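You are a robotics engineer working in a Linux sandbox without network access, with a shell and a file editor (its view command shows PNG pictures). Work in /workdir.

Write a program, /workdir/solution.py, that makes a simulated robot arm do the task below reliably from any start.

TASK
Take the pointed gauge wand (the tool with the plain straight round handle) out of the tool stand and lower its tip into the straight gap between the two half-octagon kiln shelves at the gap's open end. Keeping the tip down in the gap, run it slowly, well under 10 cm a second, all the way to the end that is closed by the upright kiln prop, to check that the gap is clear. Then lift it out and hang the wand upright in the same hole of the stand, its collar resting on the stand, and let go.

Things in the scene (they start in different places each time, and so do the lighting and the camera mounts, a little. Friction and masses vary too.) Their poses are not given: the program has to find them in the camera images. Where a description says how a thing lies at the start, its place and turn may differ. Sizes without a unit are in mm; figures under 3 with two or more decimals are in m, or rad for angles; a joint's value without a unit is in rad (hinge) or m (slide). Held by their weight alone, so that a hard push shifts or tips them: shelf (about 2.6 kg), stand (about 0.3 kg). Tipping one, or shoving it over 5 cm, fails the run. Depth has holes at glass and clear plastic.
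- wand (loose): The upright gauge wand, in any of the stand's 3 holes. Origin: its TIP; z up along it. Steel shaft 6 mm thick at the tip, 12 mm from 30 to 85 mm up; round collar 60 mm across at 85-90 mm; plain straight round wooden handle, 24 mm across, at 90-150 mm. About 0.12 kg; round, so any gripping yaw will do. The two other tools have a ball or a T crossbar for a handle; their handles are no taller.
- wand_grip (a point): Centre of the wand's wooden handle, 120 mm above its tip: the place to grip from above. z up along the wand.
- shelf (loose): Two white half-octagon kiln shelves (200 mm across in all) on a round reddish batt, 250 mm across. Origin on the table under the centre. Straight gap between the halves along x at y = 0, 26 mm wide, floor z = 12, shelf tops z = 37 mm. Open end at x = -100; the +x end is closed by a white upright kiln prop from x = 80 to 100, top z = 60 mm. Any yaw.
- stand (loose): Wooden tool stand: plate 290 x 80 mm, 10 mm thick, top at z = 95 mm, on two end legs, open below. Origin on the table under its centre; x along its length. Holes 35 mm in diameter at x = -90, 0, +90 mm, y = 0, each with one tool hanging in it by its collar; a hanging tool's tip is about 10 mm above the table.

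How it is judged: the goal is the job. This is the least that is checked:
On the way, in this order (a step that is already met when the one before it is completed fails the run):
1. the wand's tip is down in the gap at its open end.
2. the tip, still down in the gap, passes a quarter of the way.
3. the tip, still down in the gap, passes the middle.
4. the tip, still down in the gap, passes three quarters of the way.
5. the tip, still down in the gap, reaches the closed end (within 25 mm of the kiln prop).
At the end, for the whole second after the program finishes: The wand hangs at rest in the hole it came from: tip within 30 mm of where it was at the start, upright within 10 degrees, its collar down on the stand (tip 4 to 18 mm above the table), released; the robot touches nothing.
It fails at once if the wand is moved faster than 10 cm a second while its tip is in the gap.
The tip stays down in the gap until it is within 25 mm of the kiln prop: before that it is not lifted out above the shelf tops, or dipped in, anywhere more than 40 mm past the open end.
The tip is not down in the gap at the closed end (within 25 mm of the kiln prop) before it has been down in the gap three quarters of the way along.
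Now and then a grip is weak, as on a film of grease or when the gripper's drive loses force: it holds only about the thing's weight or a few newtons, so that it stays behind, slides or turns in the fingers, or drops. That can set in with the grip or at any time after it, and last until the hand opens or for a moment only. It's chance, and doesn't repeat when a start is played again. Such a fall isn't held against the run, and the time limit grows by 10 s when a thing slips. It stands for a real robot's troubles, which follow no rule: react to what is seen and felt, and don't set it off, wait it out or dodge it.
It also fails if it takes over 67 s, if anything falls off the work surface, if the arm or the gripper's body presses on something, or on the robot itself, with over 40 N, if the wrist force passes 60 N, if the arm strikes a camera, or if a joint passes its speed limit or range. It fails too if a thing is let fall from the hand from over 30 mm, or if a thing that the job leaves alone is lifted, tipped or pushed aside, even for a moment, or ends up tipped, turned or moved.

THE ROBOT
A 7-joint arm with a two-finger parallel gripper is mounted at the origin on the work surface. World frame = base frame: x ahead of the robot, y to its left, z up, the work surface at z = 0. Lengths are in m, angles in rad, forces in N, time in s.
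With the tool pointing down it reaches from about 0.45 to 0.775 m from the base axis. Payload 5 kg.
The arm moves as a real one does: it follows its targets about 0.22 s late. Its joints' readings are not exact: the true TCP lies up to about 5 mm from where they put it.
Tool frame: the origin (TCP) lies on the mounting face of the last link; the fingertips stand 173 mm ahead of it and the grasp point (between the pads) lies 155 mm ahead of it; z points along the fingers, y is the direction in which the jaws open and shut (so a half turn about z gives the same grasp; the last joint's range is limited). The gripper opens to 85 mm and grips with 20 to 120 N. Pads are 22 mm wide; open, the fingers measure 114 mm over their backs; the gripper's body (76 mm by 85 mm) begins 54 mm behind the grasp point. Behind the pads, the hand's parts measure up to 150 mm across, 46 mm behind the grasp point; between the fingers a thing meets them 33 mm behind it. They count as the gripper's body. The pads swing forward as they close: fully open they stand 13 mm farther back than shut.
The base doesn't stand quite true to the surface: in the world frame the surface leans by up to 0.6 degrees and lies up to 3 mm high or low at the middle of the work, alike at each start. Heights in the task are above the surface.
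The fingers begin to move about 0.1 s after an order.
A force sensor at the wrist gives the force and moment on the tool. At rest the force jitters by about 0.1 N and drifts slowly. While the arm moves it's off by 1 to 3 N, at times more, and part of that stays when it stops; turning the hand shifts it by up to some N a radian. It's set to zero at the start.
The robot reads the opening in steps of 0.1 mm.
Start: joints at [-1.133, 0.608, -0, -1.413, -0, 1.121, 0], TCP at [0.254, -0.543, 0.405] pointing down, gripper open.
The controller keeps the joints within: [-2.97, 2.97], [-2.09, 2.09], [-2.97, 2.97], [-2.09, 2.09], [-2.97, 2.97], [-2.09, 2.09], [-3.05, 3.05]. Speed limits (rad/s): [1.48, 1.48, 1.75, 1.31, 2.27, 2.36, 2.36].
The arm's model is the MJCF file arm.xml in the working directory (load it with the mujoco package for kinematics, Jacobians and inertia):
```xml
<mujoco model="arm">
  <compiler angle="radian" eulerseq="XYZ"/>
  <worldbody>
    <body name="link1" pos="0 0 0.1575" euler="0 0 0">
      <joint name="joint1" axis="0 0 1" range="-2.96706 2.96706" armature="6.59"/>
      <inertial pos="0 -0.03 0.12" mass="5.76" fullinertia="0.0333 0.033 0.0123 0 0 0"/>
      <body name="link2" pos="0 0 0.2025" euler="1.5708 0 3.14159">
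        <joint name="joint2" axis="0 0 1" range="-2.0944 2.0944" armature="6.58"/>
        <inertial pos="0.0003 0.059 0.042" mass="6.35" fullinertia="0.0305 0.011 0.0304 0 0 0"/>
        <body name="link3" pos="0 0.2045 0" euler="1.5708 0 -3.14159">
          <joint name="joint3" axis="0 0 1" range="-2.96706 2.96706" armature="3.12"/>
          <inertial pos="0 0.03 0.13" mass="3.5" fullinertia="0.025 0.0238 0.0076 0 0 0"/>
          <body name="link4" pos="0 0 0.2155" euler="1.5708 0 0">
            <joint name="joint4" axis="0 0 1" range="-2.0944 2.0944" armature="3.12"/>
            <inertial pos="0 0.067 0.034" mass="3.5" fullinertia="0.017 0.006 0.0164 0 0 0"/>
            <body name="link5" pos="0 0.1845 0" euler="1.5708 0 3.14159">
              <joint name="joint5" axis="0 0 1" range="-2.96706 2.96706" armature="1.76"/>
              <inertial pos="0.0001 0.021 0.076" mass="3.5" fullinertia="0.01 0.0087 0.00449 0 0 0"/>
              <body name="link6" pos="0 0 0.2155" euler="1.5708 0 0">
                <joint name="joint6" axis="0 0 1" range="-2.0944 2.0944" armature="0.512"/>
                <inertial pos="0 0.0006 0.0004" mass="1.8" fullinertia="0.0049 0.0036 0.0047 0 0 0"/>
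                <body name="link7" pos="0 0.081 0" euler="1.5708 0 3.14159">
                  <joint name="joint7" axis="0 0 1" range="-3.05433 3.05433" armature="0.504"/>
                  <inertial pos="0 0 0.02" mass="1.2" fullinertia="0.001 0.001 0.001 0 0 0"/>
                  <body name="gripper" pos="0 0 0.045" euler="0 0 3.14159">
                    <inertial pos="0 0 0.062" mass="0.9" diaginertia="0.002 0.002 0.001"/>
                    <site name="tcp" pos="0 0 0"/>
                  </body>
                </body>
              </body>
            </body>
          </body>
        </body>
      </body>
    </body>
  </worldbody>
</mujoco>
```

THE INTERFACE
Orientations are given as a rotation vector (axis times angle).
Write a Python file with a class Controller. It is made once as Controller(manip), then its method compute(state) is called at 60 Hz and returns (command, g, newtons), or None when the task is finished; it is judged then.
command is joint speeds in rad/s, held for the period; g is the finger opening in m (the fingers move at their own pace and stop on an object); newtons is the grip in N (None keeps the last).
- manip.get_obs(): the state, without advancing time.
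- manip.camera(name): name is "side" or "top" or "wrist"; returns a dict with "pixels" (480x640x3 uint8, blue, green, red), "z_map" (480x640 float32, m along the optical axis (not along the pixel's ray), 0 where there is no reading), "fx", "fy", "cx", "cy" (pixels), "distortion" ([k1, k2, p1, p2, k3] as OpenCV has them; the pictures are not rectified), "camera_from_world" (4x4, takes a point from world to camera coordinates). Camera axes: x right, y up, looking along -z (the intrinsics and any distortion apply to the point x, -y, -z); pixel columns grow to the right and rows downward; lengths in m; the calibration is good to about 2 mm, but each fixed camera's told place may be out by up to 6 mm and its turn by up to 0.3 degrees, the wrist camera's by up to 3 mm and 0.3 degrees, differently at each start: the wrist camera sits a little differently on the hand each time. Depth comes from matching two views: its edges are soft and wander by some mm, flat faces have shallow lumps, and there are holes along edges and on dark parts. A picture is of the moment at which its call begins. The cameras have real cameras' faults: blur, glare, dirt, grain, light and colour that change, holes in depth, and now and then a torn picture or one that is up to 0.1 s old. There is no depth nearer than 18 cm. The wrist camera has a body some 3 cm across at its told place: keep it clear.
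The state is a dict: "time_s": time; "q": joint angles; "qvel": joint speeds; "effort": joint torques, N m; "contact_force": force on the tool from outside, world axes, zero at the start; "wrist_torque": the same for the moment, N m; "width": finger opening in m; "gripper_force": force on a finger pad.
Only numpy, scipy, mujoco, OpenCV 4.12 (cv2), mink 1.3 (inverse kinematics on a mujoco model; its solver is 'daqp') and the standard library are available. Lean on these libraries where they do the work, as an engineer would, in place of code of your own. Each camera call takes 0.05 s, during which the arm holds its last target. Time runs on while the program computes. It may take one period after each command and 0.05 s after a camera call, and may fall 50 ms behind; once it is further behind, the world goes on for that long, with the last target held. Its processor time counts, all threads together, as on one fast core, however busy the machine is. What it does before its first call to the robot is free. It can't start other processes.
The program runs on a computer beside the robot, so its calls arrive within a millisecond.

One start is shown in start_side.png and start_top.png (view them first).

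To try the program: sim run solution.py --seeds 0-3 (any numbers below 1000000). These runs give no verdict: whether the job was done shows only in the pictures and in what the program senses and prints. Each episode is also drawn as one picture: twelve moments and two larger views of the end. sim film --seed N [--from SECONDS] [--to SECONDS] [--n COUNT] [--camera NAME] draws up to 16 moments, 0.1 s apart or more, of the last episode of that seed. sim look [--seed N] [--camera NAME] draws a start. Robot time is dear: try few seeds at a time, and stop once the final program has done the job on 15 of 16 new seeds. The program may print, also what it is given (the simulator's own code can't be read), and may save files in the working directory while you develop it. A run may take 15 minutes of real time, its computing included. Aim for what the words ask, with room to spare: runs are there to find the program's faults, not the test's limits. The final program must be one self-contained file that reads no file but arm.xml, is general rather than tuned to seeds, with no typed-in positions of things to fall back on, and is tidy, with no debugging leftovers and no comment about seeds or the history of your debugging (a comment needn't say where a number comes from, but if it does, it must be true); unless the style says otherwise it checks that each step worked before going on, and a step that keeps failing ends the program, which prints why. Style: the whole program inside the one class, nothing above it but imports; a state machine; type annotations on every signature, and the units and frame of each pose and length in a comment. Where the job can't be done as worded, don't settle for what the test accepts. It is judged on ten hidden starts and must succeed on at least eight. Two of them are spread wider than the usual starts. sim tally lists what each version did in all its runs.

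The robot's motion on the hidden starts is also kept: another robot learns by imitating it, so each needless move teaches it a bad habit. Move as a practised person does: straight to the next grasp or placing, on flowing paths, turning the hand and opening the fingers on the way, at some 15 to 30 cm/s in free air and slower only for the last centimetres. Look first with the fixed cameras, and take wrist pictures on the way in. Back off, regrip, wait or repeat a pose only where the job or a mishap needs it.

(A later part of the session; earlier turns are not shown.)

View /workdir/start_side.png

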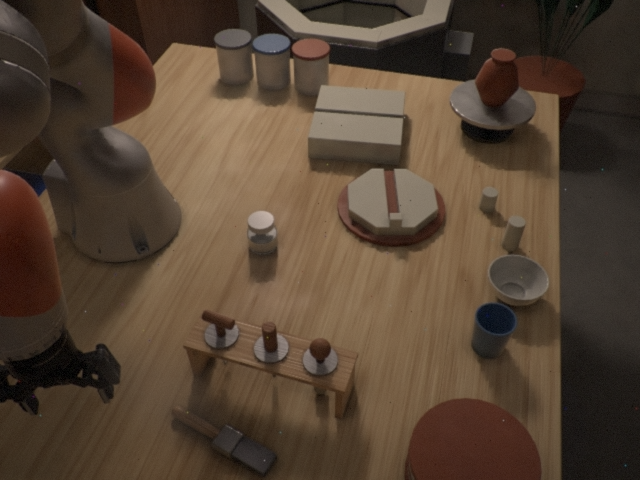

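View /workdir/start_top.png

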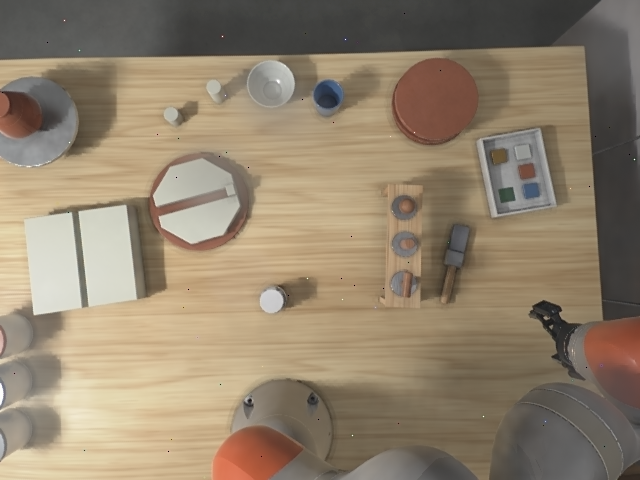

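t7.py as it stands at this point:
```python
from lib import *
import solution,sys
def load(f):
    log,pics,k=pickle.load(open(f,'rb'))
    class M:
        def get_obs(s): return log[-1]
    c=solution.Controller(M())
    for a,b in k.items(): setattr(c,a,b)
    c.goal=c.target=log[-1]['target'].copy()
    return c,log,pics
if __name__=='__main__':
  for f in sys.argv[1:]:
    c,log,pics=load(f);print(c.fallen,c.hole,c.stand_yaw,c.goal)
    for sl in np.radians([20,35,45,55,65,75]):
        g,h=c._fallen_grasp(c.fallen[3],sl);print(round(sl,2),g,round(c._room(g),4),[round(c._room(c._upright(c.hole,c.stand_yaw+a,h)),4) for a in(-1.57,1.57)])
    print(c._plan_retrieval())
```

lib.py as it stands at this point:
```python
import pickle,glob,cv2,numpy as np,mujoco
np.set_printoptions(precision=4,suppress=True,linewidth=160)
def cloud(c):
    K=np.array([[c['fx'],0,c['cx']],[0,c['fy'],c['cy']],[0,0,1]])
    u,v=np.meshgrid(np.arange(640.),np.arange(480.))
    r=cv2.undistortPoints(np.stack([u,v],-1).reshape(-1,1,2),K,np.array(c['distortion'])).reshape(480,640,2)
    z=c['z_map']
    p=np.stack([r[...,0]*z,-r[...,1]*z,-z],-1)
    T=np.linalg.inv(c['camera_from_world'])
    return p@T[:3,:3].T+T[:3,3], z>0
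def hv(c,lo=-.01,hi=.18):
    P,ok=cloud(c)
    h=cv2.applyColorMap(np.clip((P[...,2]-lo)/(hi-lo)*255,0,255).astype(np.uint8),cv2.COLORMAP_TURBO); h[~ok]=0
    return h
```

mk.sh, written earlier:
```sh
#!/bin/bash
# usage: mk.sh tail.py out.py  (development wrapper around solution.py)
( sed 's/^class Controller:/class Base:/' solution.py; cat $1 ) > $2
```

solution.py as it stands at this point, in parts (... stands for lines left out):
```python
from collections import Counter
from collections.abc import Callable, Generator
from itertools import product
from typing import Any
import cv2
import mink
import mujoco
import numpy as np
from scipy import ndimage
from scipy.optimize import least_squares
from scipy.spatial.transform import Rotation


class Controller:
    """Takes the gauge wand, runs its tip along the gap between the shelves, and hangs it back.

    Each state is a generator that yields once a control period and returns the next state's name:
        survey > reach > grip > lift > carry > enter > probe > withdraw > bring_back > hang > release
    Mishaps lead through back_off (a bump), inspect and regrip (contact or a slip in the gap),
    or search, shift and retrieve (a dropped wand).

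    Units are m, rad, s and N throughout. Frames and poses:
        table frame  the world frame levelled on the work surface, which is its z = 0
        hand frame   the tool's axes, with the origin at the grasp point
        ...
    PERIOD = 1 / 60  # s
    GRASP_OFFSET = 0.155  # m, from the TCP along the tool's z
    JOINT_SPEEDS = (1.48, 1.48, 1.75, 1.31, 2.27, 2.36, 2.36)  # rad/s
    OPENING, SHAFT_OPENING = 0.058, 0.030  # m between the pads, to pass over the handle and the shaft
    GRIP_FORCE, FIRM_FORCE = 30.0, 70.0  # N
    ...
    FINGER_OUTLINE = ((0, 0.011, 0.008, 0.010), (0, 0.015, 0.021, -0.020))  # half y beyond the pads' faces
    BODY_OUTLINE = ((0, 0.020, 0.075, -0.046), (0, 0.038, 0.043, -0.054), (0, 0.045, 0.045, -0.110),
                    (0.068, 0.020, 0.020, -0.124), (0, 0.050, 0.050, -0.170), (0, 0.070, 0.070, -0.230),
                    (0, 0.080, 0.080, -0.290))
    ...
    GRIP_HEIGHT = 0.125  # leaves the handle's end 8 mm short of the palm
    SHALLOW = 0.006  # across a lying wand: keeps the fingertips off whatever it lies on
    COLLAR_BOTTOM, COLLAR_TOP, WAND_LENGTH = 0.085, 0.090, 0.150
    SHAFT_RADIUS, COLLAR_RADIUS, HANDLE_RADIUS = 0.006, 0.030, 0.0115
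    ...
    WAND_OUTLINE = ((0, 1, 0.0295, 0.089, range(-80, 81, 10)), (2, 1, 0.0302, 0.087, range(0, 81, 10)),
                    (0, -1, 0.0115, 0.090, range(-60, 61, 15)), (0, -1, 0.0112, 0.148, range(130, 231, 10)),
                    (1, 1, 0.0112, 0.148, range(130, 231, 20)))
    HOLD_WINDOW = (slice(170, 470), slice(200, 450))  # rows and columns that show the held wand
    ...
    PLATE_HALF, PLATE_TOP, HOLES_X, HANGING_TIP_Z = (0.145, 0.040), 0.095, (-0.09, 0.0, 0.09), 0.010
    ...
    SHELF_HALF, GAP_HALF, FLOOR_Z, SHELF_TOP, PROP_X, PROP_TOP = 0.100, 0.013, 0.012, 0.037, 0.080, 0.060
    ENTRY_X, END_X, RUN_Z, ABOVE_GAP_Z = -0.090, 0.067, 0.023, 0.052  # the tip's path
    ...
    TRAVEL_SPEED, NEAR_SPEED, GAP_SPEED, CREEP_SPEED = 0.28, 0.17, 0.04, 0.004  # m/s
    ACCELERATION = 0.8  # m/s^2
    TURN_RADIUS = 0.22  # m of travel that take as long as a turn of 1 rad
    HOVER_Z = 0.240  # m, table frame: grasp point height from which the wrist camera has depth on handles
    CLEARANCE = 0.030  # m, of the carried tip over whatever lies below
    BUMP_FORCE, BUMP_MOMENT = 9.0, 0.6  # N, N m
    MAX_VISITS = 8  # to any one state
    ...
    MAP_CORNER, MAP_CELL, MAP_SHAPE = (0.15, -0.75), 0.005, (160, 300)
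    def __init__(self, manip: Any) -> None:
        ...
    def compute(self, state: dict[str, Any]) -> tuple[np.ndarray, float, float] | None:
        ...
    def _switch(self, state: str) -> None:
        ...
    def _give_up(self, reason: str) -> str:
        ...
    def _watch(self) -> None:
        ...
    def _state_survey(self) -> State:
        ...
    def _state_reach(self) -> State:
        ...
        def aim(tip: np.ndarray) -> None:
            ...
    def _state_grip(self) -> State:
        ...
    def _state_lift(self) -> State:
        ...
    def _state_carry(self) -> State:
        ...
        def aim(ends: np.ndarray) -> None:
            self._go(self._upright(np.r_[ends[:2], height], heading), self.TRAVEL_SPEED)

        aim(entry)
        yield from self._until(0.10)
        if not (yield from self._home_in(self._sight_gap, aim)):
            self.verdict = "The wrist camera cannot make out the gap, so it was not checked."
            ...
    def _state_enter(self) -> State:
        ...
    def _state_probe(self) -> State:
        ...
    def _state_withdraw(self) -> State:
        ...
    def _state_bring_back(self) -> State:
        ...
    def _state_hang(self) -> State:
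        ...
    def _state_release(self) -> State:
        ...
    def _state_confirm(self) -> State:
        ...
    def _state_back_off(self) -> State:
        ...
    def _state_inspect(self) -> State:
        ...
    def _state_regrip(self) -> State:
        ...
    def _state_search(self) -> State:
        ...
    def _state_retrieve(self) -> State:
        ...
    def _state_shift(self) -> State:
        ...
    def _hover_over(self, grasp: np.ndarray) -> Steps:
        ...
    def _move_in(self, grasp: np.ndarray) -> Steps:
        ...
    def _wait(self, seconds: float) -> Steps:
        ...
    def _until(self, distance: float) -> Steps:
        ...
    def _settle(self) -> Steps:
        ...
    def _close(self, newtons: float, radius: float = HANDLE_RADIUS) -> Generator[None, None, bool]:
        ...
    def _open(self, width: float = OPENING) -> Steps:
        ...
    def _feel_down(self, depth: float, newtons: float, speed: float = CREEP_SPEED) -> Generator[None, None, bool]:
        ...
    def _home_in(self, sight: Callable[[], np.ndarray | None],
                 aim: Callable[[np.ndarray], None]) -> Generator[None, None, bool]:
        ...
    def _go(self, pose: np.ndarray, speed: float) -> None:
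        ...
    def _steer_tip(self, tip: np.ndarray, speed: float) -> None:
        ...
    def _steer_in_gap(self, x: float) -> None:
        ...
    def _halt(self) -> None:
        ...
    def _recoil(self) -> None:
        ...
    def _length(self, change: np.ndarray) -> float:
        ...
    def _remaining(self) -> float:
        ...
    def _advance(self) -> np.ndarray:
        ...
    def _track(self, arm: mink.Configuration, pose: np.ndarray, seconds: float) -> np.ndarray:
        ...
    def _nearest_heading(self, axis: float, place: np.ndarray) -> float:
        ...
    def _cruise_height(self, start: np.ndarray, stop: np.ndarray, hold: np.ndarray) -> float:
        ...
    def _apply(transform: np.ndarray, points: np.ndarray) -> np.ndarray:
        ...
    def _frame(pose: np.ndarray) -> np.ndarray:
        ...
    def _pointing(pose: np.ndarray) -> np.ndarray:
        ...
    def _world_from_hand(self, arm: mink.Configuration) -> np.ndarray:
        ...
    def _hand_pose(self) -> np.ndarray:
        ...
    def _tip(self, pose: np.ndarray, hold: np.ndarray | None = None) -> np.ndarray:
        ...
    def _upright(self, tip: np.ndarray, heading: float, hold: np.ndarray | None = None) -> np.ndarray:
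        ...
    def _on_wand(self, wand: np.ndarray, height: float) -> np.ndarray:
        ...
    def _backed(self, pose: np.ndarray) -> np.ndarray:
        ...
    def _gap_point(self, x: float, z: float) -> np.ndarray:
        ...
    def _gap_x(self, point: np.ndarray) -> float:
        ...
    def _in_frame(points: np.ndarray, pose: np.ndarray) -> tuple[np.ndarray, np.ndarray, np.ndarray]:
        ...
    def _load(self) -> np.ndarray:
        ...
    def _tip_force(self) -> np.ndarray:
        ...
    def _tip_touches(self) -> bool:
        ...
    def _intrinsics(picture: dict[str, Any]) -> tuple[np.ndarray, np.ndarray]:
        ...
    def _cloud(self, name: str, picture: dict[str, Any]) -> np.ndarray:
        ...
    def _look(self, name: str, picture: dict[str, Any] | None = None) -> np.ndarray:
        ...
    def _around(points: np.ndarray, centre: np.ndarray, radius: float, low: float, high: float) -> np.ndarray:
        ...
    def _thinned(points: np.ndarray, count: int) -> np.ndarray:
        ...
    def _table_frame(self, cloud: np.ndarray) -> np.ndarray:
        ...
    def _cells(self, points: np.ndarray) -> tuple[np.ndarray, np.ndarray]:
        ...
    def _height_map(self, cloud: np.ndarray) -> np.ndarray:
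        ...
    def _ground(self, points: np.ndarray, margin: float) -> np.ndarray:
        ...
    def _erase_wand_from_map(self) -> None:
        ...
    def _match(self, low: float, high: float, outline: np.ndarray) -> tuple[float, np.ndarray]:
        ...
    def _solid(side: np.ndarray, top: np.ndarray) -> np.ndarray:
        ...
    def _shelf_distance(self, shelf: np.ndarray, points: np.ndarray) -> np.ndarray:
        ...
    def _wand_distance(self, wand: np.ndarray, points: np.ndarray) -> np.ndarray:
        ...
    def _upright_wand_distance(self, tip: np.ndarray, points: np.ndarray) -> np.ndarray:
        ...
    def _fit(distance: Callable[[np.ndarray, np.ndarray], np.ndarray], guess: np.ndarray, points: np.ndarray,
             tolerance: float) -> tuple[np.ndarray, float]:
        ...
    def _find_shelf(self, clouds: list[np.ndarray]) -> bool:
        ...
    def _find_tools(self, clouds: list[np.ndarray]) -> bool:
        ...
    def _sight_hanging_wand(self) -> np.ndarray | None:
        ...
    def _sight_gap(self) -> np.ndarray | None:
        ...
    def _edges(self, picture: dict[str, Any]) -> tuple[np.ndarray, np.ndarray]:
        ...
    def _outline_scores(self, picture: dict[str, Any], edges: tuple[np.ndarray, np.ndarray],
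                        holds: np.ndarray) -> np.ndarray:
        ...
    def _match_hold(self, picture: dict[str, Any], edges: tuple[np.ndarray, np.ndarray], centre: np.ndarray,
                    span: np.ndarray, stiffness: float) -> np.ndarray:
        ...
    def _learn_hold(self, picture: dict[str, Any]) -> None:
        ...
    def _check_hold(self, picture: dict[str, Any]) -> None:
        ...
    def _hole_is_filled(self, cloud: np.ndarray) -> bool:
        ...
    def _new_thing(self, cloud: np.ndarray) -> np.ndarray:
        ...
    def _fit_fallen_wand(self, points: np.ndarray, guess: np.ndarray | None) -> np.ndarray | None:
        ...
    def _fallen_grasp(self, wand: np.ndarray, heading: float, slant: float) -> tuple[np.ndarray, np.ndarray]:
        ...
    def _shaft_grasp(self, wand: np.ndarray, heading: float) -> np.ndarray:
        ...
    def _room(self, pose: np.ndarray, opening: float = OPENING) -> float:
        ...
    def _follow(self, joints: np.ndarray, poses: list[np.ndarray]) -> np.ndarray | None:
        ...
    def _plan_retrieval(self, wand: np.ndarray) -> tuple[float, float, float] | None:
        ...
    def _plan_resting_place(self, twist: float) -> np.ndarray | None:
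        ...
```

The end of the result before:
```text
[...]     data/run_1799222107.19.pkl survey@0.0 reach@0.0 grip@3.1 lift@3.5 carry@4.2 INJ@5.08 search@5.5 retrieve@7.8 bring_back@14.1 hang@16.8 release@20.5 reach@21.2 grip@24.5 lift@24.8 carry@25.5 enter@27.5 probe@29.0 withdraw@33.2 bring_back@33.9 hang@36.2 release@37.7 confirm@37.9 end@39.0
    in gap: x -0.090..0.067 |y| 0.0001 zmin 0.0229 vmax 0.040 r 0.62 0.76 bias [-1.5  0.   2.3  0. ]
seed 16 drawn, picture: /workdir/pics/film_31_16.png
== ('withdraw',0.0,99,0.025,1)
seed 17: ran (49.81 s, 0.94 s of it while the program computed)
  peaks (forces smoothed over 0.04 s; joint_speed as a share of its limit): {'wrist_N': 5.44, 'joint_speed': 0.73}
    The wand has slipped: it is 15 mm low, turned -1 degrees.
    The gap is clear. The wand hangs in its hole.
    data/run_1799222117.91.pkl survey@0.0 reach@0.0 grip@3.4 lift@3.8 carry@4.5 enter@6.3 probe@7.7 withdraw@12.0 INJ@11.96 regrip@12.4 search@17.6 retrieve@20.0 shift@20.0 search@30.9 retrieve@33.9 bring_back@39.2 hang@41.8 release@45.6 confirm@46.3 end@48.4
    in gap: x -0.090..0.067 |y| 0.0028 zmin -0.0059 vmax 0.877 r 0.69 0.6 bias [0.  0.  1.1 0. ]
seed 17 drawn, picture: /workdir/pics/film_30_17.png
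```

```bash
cd /workdir; cat > t11.py <<'E'
from t7 import *
rows=[]
for f in sys.argv[1:]:
  c,log,pics=load(f);ims=[]
  for s,n,o,p in pics:
    if n!='wrist' or p is None: continue
    c.obs=o
    if s=='grip' : c._learn_hold(p)
    if s in('enter','probe','inspect','regrip','withdraw','bring_back','hang'):
      e=c._edges(p);seen=c._match_hold(p,e,c.hold_bias+[0,c.hold[1],.015,0],np.array([.004,0,.027,.24]),25);sc=c._outline_scores(p,e,np.array([c.seen_hold,seen]))
      a=p['pixels'][170:470,230:420].copy()
      for i,t in enumerate([f"{s} {o['time_s']:.1f}",str(((seen-c.hold_bias)*1e3).round(0)),str(sc.round(2))]): cv2.putText(a,t,(2,12+13*i),0,.42,(255,0,0))
      ims.append(a)
  ims=(ims+[ims[0]*0]*11)[:11];rows.append(np.hstack(ims))
cv2.imwrite('m.png',np.vstack(rows))
E
python t11.py data/run_1799222101.83.pkl data/run_1799222110.21.pkl data/run_1799222093.06.pkl data/run_1799222117.91.pkl
python -c "
from lib import *
for f,a,b in (('1799222101.83',16.4,17.4),('1799222093.06',15.2,16.4),('1799222117.91',16.8,17.6)):
  log,pics,k=pickle.load(open(f'data/run_{f}.pkl','rb'));print()
  for l in log[::2]:
    if a<l['time_s']<b: print(round(l['time_s'],2),l['state'],(l['hand'][2]*1e3).round(1),l['load'].round(2),round(l['width'],4),round(l['gripper_force'],1))"
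```

View /workdir/m.png

```text

16.43 regrip 142.9 [ 0.01  0.14 -0.06 -0.04  0.01 -0.  ] 0.0 0.0
16.46 regrip 142.9 [-0.01  0.13 -0.03 -0.03  0.01 -0.  ] 0.0 0.0
16.49 regrip 142.9 [-0.05  0.17  0.04 -0.04  0.01 -0.  ] 0.0 0.0
16.52 regrip 142.9 [ 0.18  0.03  0.06 -0.04  0.01 -0.  ] 0.0 0.0
16.56 regrip 142.9 [ 0.1   0.05  0.01 -0.04  0.01 -0.  ] 0.0 0.0
16.59 regrip 142.9 [ 0.15  0.17  0.09 -0.04  0.01 -0.  ] 0.0 0.0
16.62 regrip 142.9 [-0.14  0.    0.18 -0.04  0.02 -0.01] 0.0 0.0
16.66 regrip 142.9 [ 0.02  0.13  0.09 -0.04  0.02 -0.01] 0.0 0.0
16.69 regrip 142.9 [ 0.09  0.25  0.13 -0.04  0.02 -0.  ] 0.0 0.0
16.73 regrip 142.9 [ 0.16  0.08  0.1  -0.04  0.02 -0.  ] 0.0 0.0
16.76 regrip 142.9 [-0.04 -0.1   0.16 -0.04  0.02 -0.  ] 0.0 0.0
16.79 regrip 142.9 [ 0.09  0.08 -0.03 -0.04  0.01 -0.  ] 0.0 0.0
16.82 regrip 142.9 [-0.02  0.08  0.07 -0.04  0.02 -0.01] 0.0 0.0
16.86 regrip 142.9 [ 0.06  0.2   0.01 -0.04  0.01 -0.01] 0.0 0.0
16.89 regrip 142.9 [ 0.18  0.04  0.06 -0.04  0.02  0.  ] 0.0 0.0
16.93 regrip 142.9 [ 0.14  0.07  0.13 -0.04  0.01  0.  ] 0.0 0.0
16.96 regrip 142.9 [ 0.13  0.01  0.11 -0.04  0.02 -0.01] 0.0 0.0
16.99 regrip 142.9 [ 0.    0.12  0.17 -0.04  0.02 -0.01] 0.0 0.0
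17.02 regrip 142.9 [-0.02  0.1  -0.   -0.04  0.02 -0.01] 0.0 0.0
17.06 regrip 142.9 [ 0.02  0.15  0.06 -0.04  0.01 -0.  ] 0.0 0.0
17.09 regrip 142.9 [ 0.11  0.11  0.12 -0.04  0.01  0.  ] 0.0 0.0
17.12 regrip 142.9 [-0.07  0.13  0.17 -0.04  0.01 -0.  ] 0.0 0.0
17.16 regrip 142.9 [ 0.02  0.17  0.07 -0.03  0.02 -0.01] 0.0 0.0
17.19 regrip 142.9 [-0.06  0.16  0.02 -0.04  0.01 -0.  ] 0.0 0.0
17.23 regrip 142.9 [ 0.11  0.1   0.01 -0.04  0.01 -0.  ] 0.0 0.0
17.26 regrip 142.9 [ 0.11  0.2   0.16 -0.04  0.02 -0.  ] 0.0 0.0
17.29 regrip 142.9 [ 0.    0.14  0.16 -0.04  0.02 -0.01] 0.0 0.0
17.32 regrip 142.9 [ 0.09 -0.1   0.16 -0.04  0.01 -0.01] 0.0 0.0
17.36 search 142.9 [ 0.15  0.13 -0.   -0.04  0.02 -0.  ] 0.0 0.0
17.39 search 142.9 [ 0.15  0.1   0.19 -0.03  0.02 -0.  ] 0.0 0.0

15.22 regrip 149.2 [-0.06  0.32  5.78  0.17 -0.02  0.01] 0.0247 30.0
15.25 regrip 148.9 [-0.21  0.22  5.79  0.17 -0.03  0.01] 0.0247 30.0
15.28 regrip 148.7 [-0.05  0.13  6.34  0.18 -0.03  0.01] 0.0247 30.0
15.32 regrip 148.4 [-0.01  0.28  6.52  0.19 -0.03  0.01] 0.0247 30.0
15.35 regrip 148.2 [-0.07  0.07  6.84  0.2  -0.02  0.01] 0.0247 30.0
15.38 regrip 147.9 [ 0.01  0.38  6.86  0.21 -0.03  0.  ] 0.0247 30.0
15.42 regrip 147.7 [ 0.13  0.5   6.94  0.21 -0.02  0.  ] 0.0247 30.0
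15.45 regrip 147.4 [-0.04  0.53  7.53  0.22 -0.02 -0.  ] 0.0247 30.0
15.48 regrip 147.1 [ 0.14  0.73  7.73  0.22 -0.03 -0.  ] 0.0247 30.0
15.52 regrip 146.9 [-0.07  0.5   8.02  0.24 -0.03  0.01] 0.0247 30.0
15.55 regrip 146.6 [ 0.03  0.58  8.5   0.25 -0.03  0.01] 0.0247 30.0
15.58 regrip 146.4 [ 0.12  0.64  8.08  0.25 -0.03  0.02] 0.0247 30.0
15.62 regrip 146.4 [-0.03  0.67  7.79  0.25 -0.03  0.01] 0.0247 30.0
15.65 regrip 146.5 [ 0.15  0.79  6.05  0.25 -0.03  0.01] 0.0247 30.0
15.68 regrip 146.6 [-0.03  0.69  4.07  0.25 -0.02  0.01] 0.0247 30.0
15.72 regrip 146.7 [ 0.01  0.63  2.43  0.25 -0.01  0.01] 0.0247 30.0
15.75 regrip 146.8 [-0.11  0.8   1.25  0.26 -0.    0.01] 0.0247 30.0
15.78 regrip 146.8 [-0.2   0.52  0.49  0.14 -0.01  0.01] 0.0247 30.0
15.82 regrip 146.9 [-0.29  0.35 -0.03  0.08 -0.    0.01] 0.0247 30.0
15.85 regrip 146.9 [-0.16  0.2  -0.54  0.04 -0.    0.01] 0.0247 30.0
15.93 regrip 147.0 [-0.25  0.08 -0.47  0.03 -0.01  0.02] 0.0247 30.0
15.97 regrip 147.1 [-0.37  0.19 -0.64  0.03 -0.01  0.01] 0.0247 30.0
16.0 regrip 147.1 [-0.18  0.21 -0.58  0.03 -0.01  0.02] 0.0247 30.0
16.03 regrip 147.2 [-0.18  0.26 -0.67  0.01 -0.01  0.02] 0.0247 30.0
16.07 regrip 147.4 [-0.1   0.01 -0.86  0.02 -0.02  0.02] 0.0247 30.0
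16.1 regrip 147.7 [-0.12  0.07 -0.76  0.03 -0.02  0.02] 0.0247 30.0
16.13 regrip 148.2 [-0.2  -0.02 -0.62  0.02 -0.01  0.01] 0.0247 30.0
16.17 regrip 148.9 [ 0.03  0.24 -0.58  0.01 -0.    0.01] 0.0247 30.0
16.2 regrip 149.7 [ 0.11 -0.11 -0.33  0.02 -0.   -0.  ] 0.0247 30.0
16.23 regrip 150.6 [-0.04  0.1  -0.2   0.01 -0.01  0.01] 0.0247 30.0
16.27 regrip 151.6 [-0.09  0.02  0.09 -0.    0.    0.01] 0.0247 30.0
16.3 regrip 152.6 [-0.02  0.02  0.29 -0.01  0.    0.01] 0.0247 30.0
16.33 regrip 153.6 [-0.05 -0.01  0.51 -0.01  0.    0.01] 0.0247 30.0
16.37 regrip 154.6 [-0.14  0.14  0.28  0.01  0.    0.  ] 0.0247 30.0

16.82 regrip 136.5 [-0.28 -0.03  0.86 -0.03  0.   -0.  ] 0.0 0.0
16.86 regrip 136.5 [-0.23  0.06  0.87 -0.03  0.01 -0.  ] 0.0 0.0
16.89 regrip 136.5 [-0.14  0.28  0.81 -0.03 -0.    0.  ] 0.0 0.0
16.93 regrip 136.5 [-0.16  0.11  0.89 -0.03  0.   -0.  ] 0.0 0.0
16.96 regrip 136.5 [-0.08 -0.04  0.88 -0.03  0.    0.  ] 0.0 0.0
16.99 regrip 136.5 [-0.24  0.12  0.99 -0.03  0.   -0.  ] 0.0 0.0
17.02 regrip 136.5 [-0.08  0.13  0.82 -0.02  0.   -0.  ] 0.0 0.0
17.06 regrip 136.5 [-0.17  0.06  1.03 -0.03 -0.    0.  ] 0.0 0.0
17.09 regrip 136.5 [-0.06 -0.12  0.89 -0.03  0.   -0.01] 0.0 0.0
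17.12 regrip 136.5 [-0.05  0.21  0.84 -0.03  0.01  0.  ] 0.0 0.0
17.16 regrip 136.5 [-0.19  0.14  1.04 -0.03 -0.    0.  ] 0.0 0.0
17.19 regrip 136.5 [-0.24  0.07  1.03 -0.03  0.    0.  ] 0.0 0.0
17.23 regrip 136.5 [-0.13  0.02  0.91 -0.03  0.    0.  ] 0.0 0.0
17.26 regrip 136.5 [-0.12  0.19  1.04 -0.02  0.01 -0.01] 0.0 0.0
17.29 regrip 136.5 [-0.18  0.05  0.83 -0.03  0.01  0.  ] 0.0 0.0
17.32 regrip 136.5 [-0.25  0.1   1.01 -0.03  0.   -0.  ] 0.0 0.0
17.36 regrip 136.5 [-0.23  0.1   0.94 -0.03  0.01  0.  ] 0.0 0.0
17.39 regrip 136.5 [-0.16 -0.06  0.82 -0.03  0.01  0.  ] 0.0 0.0
17.43 regrip 136.5 [-0.25 -0.11  1.01 -0.03  0.   -0.  ] 0.0 0.0
17.46 regrip 136.5 [-0.29  0.01  0.95 -0.03  0.    0.  ] 0.0 0.0
17.49 regrip 136.5 [-0.12  0.19  0.95 -0.03 -0.   -0.  ] 0.0 0.0
17.52 regrip 136.5 [-0.1   0.    1.   -0.03  0.   -0.01] 0.0 0.0
17.56 regrip 136.5 [-0.27  0.09  0.82 -0.03  0.01 -0.  ] 0.0 0.0
17.59 search 136.5 [-0.25  0.15  0.91 -0.03  0.   -0.  ] 0.0 0.0
```

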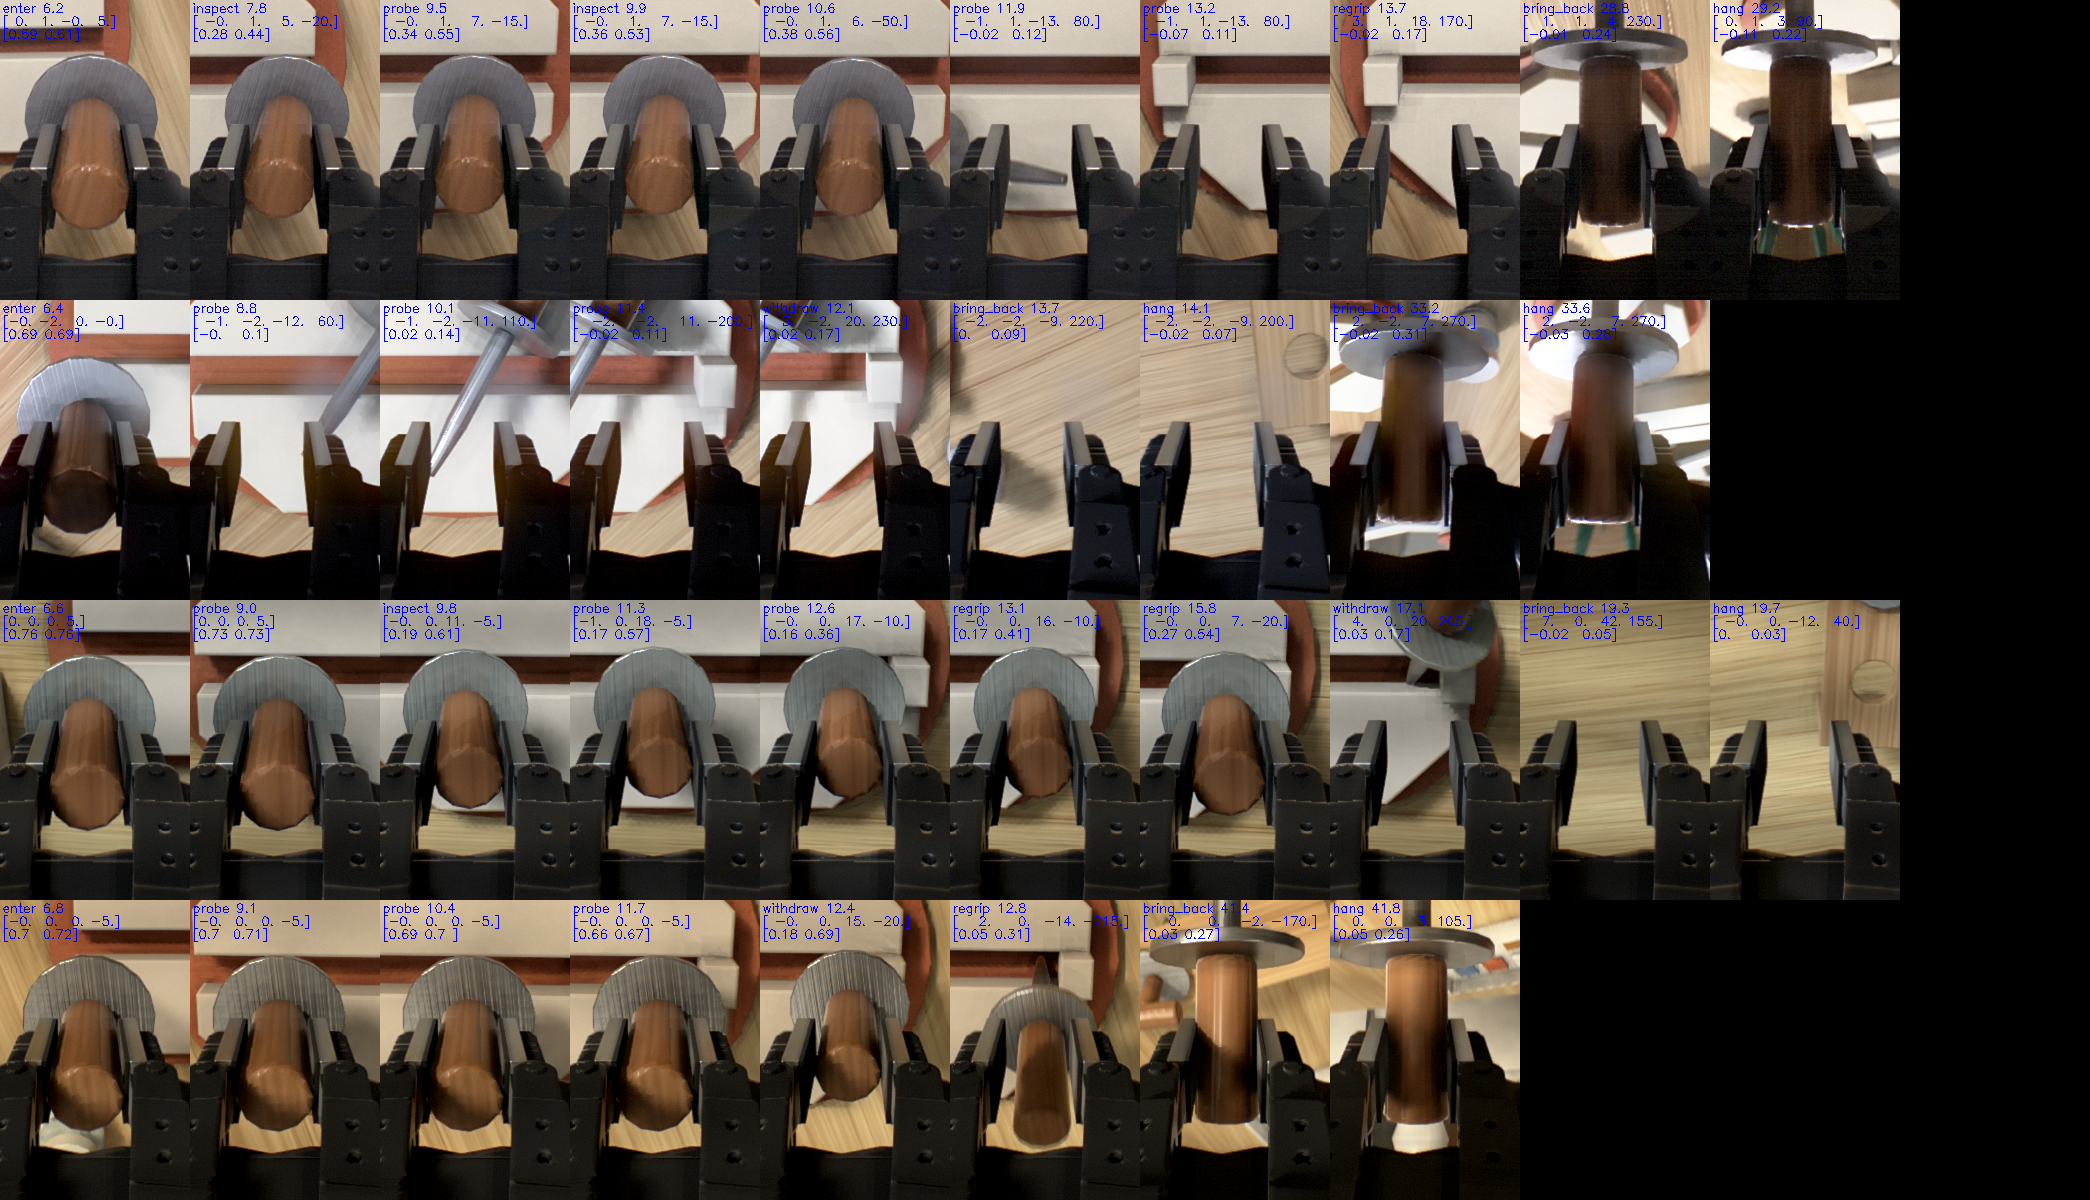

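```bash
cd /workdir; cat > t12.py <<'E'
from t7 import *
c,log,pics=load(sys.argv[1]);w=c.fallen;print(w,c.shelf,c.hole,c.goal);h=c._nearest_heading(w[3],w);g=c._shaft_grasp(w,h);print(g,c._room(g,.03),c._plan_resting_place(h-w[3]))
for sl in np.radians([0,20,35,45,55]):
    g,h=c._fallen_grasp(w,w[3],sl);b=c._backed(g);print(g,c._room(g),c._follow(c.planned.q,[c.goal,np.r_[b[:2],c.goal[2],g[3:]],b,g]))
E
python t12.py data/run_1799222093.06.pkl
cp tail_log.py /tmp/t.py; cat >> /tmp/t.py <<'E'
    def _feel_down(s,depth,newtons,speed=Base.CREEP_SPEED):
        if s.state!='regrip': return (yield from super()._feel_down(depth,newtons,speed))
        yield from super()._feel_down(depth,2.,.004); s.visits['regrip']=1+(len(s.tr)>17); return False
    def _state_withdraw(s):
        s.n=getattr(s,'n',0)+1; s.visits['withdraw']=0
        if s.n<6: return 'regrip'
        return (yield from super()._state_withdraw())
E
./mk.sh /tmp/t.py dev_r.py; sim run dev_r.py --seeds 18-20
```

View /workdir/pics/film_32_12.png

```text
[ 0.4949 -0.4649  0.0181  1.8167  1.502 ] [ 0.6003  0.19    0.0038 -1.5125] [ 0.4057 -0.3122  0.0142] [ 0.4057 -0.3122  0.28   -0.1963 -0.    ]
[ 0.509  -0.5211  0.0281 -1.3249  0.    ] -0.0047826537142055744 [ 0.629 -0.107  0.028  0.9    1.502]
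[ 0.5267 -0.5917  0.0271  1.8167  1.502 ] -0.039135235264361135 None
[ 0.5266 -0.5912  0.0291  1.8167  1.153 ] -0.0023777531018339022 None
[ 0.5264 -0.5904  0.0304  1.8167  0.8912] -0.003783623350486454 None
[ 0.5262 -0.5897  0.0312  1.8167  0.7166] -0.0029551823613091846 None
[ 0.526  -0.5889  0.0318  1.8167  0.5421] -0.0026739173568422966 None
seed 18: stopped at 46.53 s: the program stopped with an error, or used up its computing time (46.53 s, 0.56 s of it while the program computed)
  peaks (forces smoothed over 0.04 s; joint_speed as a share of its limit): {'wrist_N': 10.14, 'joint_speed': 0.75}
  printed:
    Traceback (most recent call last):
      File "/workdir/dev_r.py", line 1134, in compute
        if r is None or st['time_s']>65: s.dump();return None
                                         ~~~~~~^^
      File "/workdir/dev_r.py", line 1124, in dump
        pickle.dump((s.log,s.manip.pics,{k:getattr(s,k) for k in ('shelf','hole','heights','world_from_table','stand_yaw','fallen','hold_bias')}),open(name,'wb'))
        ~~~~~~~~~~~^^^^^^^^^^^^^^^^^^^^^^^^^^^^^^^^^^^^^^^^^^^^^^^^^^^^^^^^^^^^^^^^^^^^^^^^^^^^^^^^^^^^^^^^^^^^^^^^^^^^^^^^^^^^^^^^^^^^^^^^^^^^^^^^^^^^^^^^^^^^^^^
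    OSError: [Errno 27] File too large
    The wand has slipped: it is -2 mm low, turned -3 degrees.
    The wand has slipped: it is 12 mm low, turned -5 degrees.
    The wand has slipped: it is 34 mm low, turned -6 degrees.
    The wand has slipped: it is 44 mm low, turned -10 degrees.
    The gap is clear. The wand hangs in its hole.
    data/run_1799222261.51.pkl survey@0.0 reach@0.0 grip@3.3 lift@3.7 carry@4.4 enter@6.1 probe@7.6 withdraw@11.8 regrip@11.8 withdraw@15.1 regrip@15.1 withdraw@17.5 regrip@17.5 withdraw@20.0 regrip@20.0 withdraw@24.7 regrip@24.7 search@30.4 retrieve@32.9 bring_back@39.3 hang@41.9 release@43.8 confirm@44.5 end@46.5
seed 19: ran (36.03 s, 0.23 s of it while the program computed)
  peaks (forces smoothed over 0.04 s; joint_speed as a share of its limit): {'wrist_N': 5.85, 'joint_speed': 0.44}
  printed:
    The wand has slipped: it is 2 mm low, turned -0 degrees.
    The gap is clear. The wand hangs in its hole.
    data/run_1799222237.38.pkl survey@0.0 reach@0.0 grip@3.1 lift@3.5 carry@4.2 enter@6.8 probe@8.3 withdraw@12.6 regrip@12.6 withdraw@15.3 regrip@15.3 withdraw@18.2 regrip@18.2 withdraw@21.0 regrip@21.0 withdraw@23.9 regrip@23.9 withdraw@26.7 bring_back@27.4 hang@29.6 release@33.3 confirm@33.5 end@34.6
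    in gap: x -0.090..0.067 |y| 0.0001 zmin 0.0120 vmax 0.041 r 0.7 0.7 bias [-1.   0.   1.5  0. ]
seed 20: ran (34.67 s, 0.23 s of it while the program computed)
  peaks (forces smoothed over 0.04 s; joint_speed as a share of its limit): {'wrist_N': 4.78, 'joint_speed': 0.65}
  printed:
    The wand has slipped: it is 2 mm low, turned 0 degrees.
    The gap is clear. The wand hangs in its hole.
    data/run_1799222233.66.pkl survey@0.0 reach@0.0 grip@3.5 lift@3.9 carry@4.6 enter@5.8 probe@7.2 withdraw@11.4 regrip@11.4 withdraw@14.4 regrip@14.4 withdraw@17.3 regrip@17.3 withdraw@20.1 regrip@20.1 withdraw@23.0 regrip@23.0 withdraw@25.9 bring_back@26.5 hang@28.3 release@32.0 confirm@32.1 end@33.2
    in gap: x -0.090..0.067 |y| 0.0001 zmin 0.0115 vmax 0.041 r 0.7 0.67 bias [0.  0.  1.5 0. ]
seed 18 drawn, picture: /workdir/pics/film_37_18.png
seed 19 drawn, picture: /workdir/pics/film_37_19.png
seed 20 drawn, picture: /workdir/pics/film_37_20.png
3 run
```

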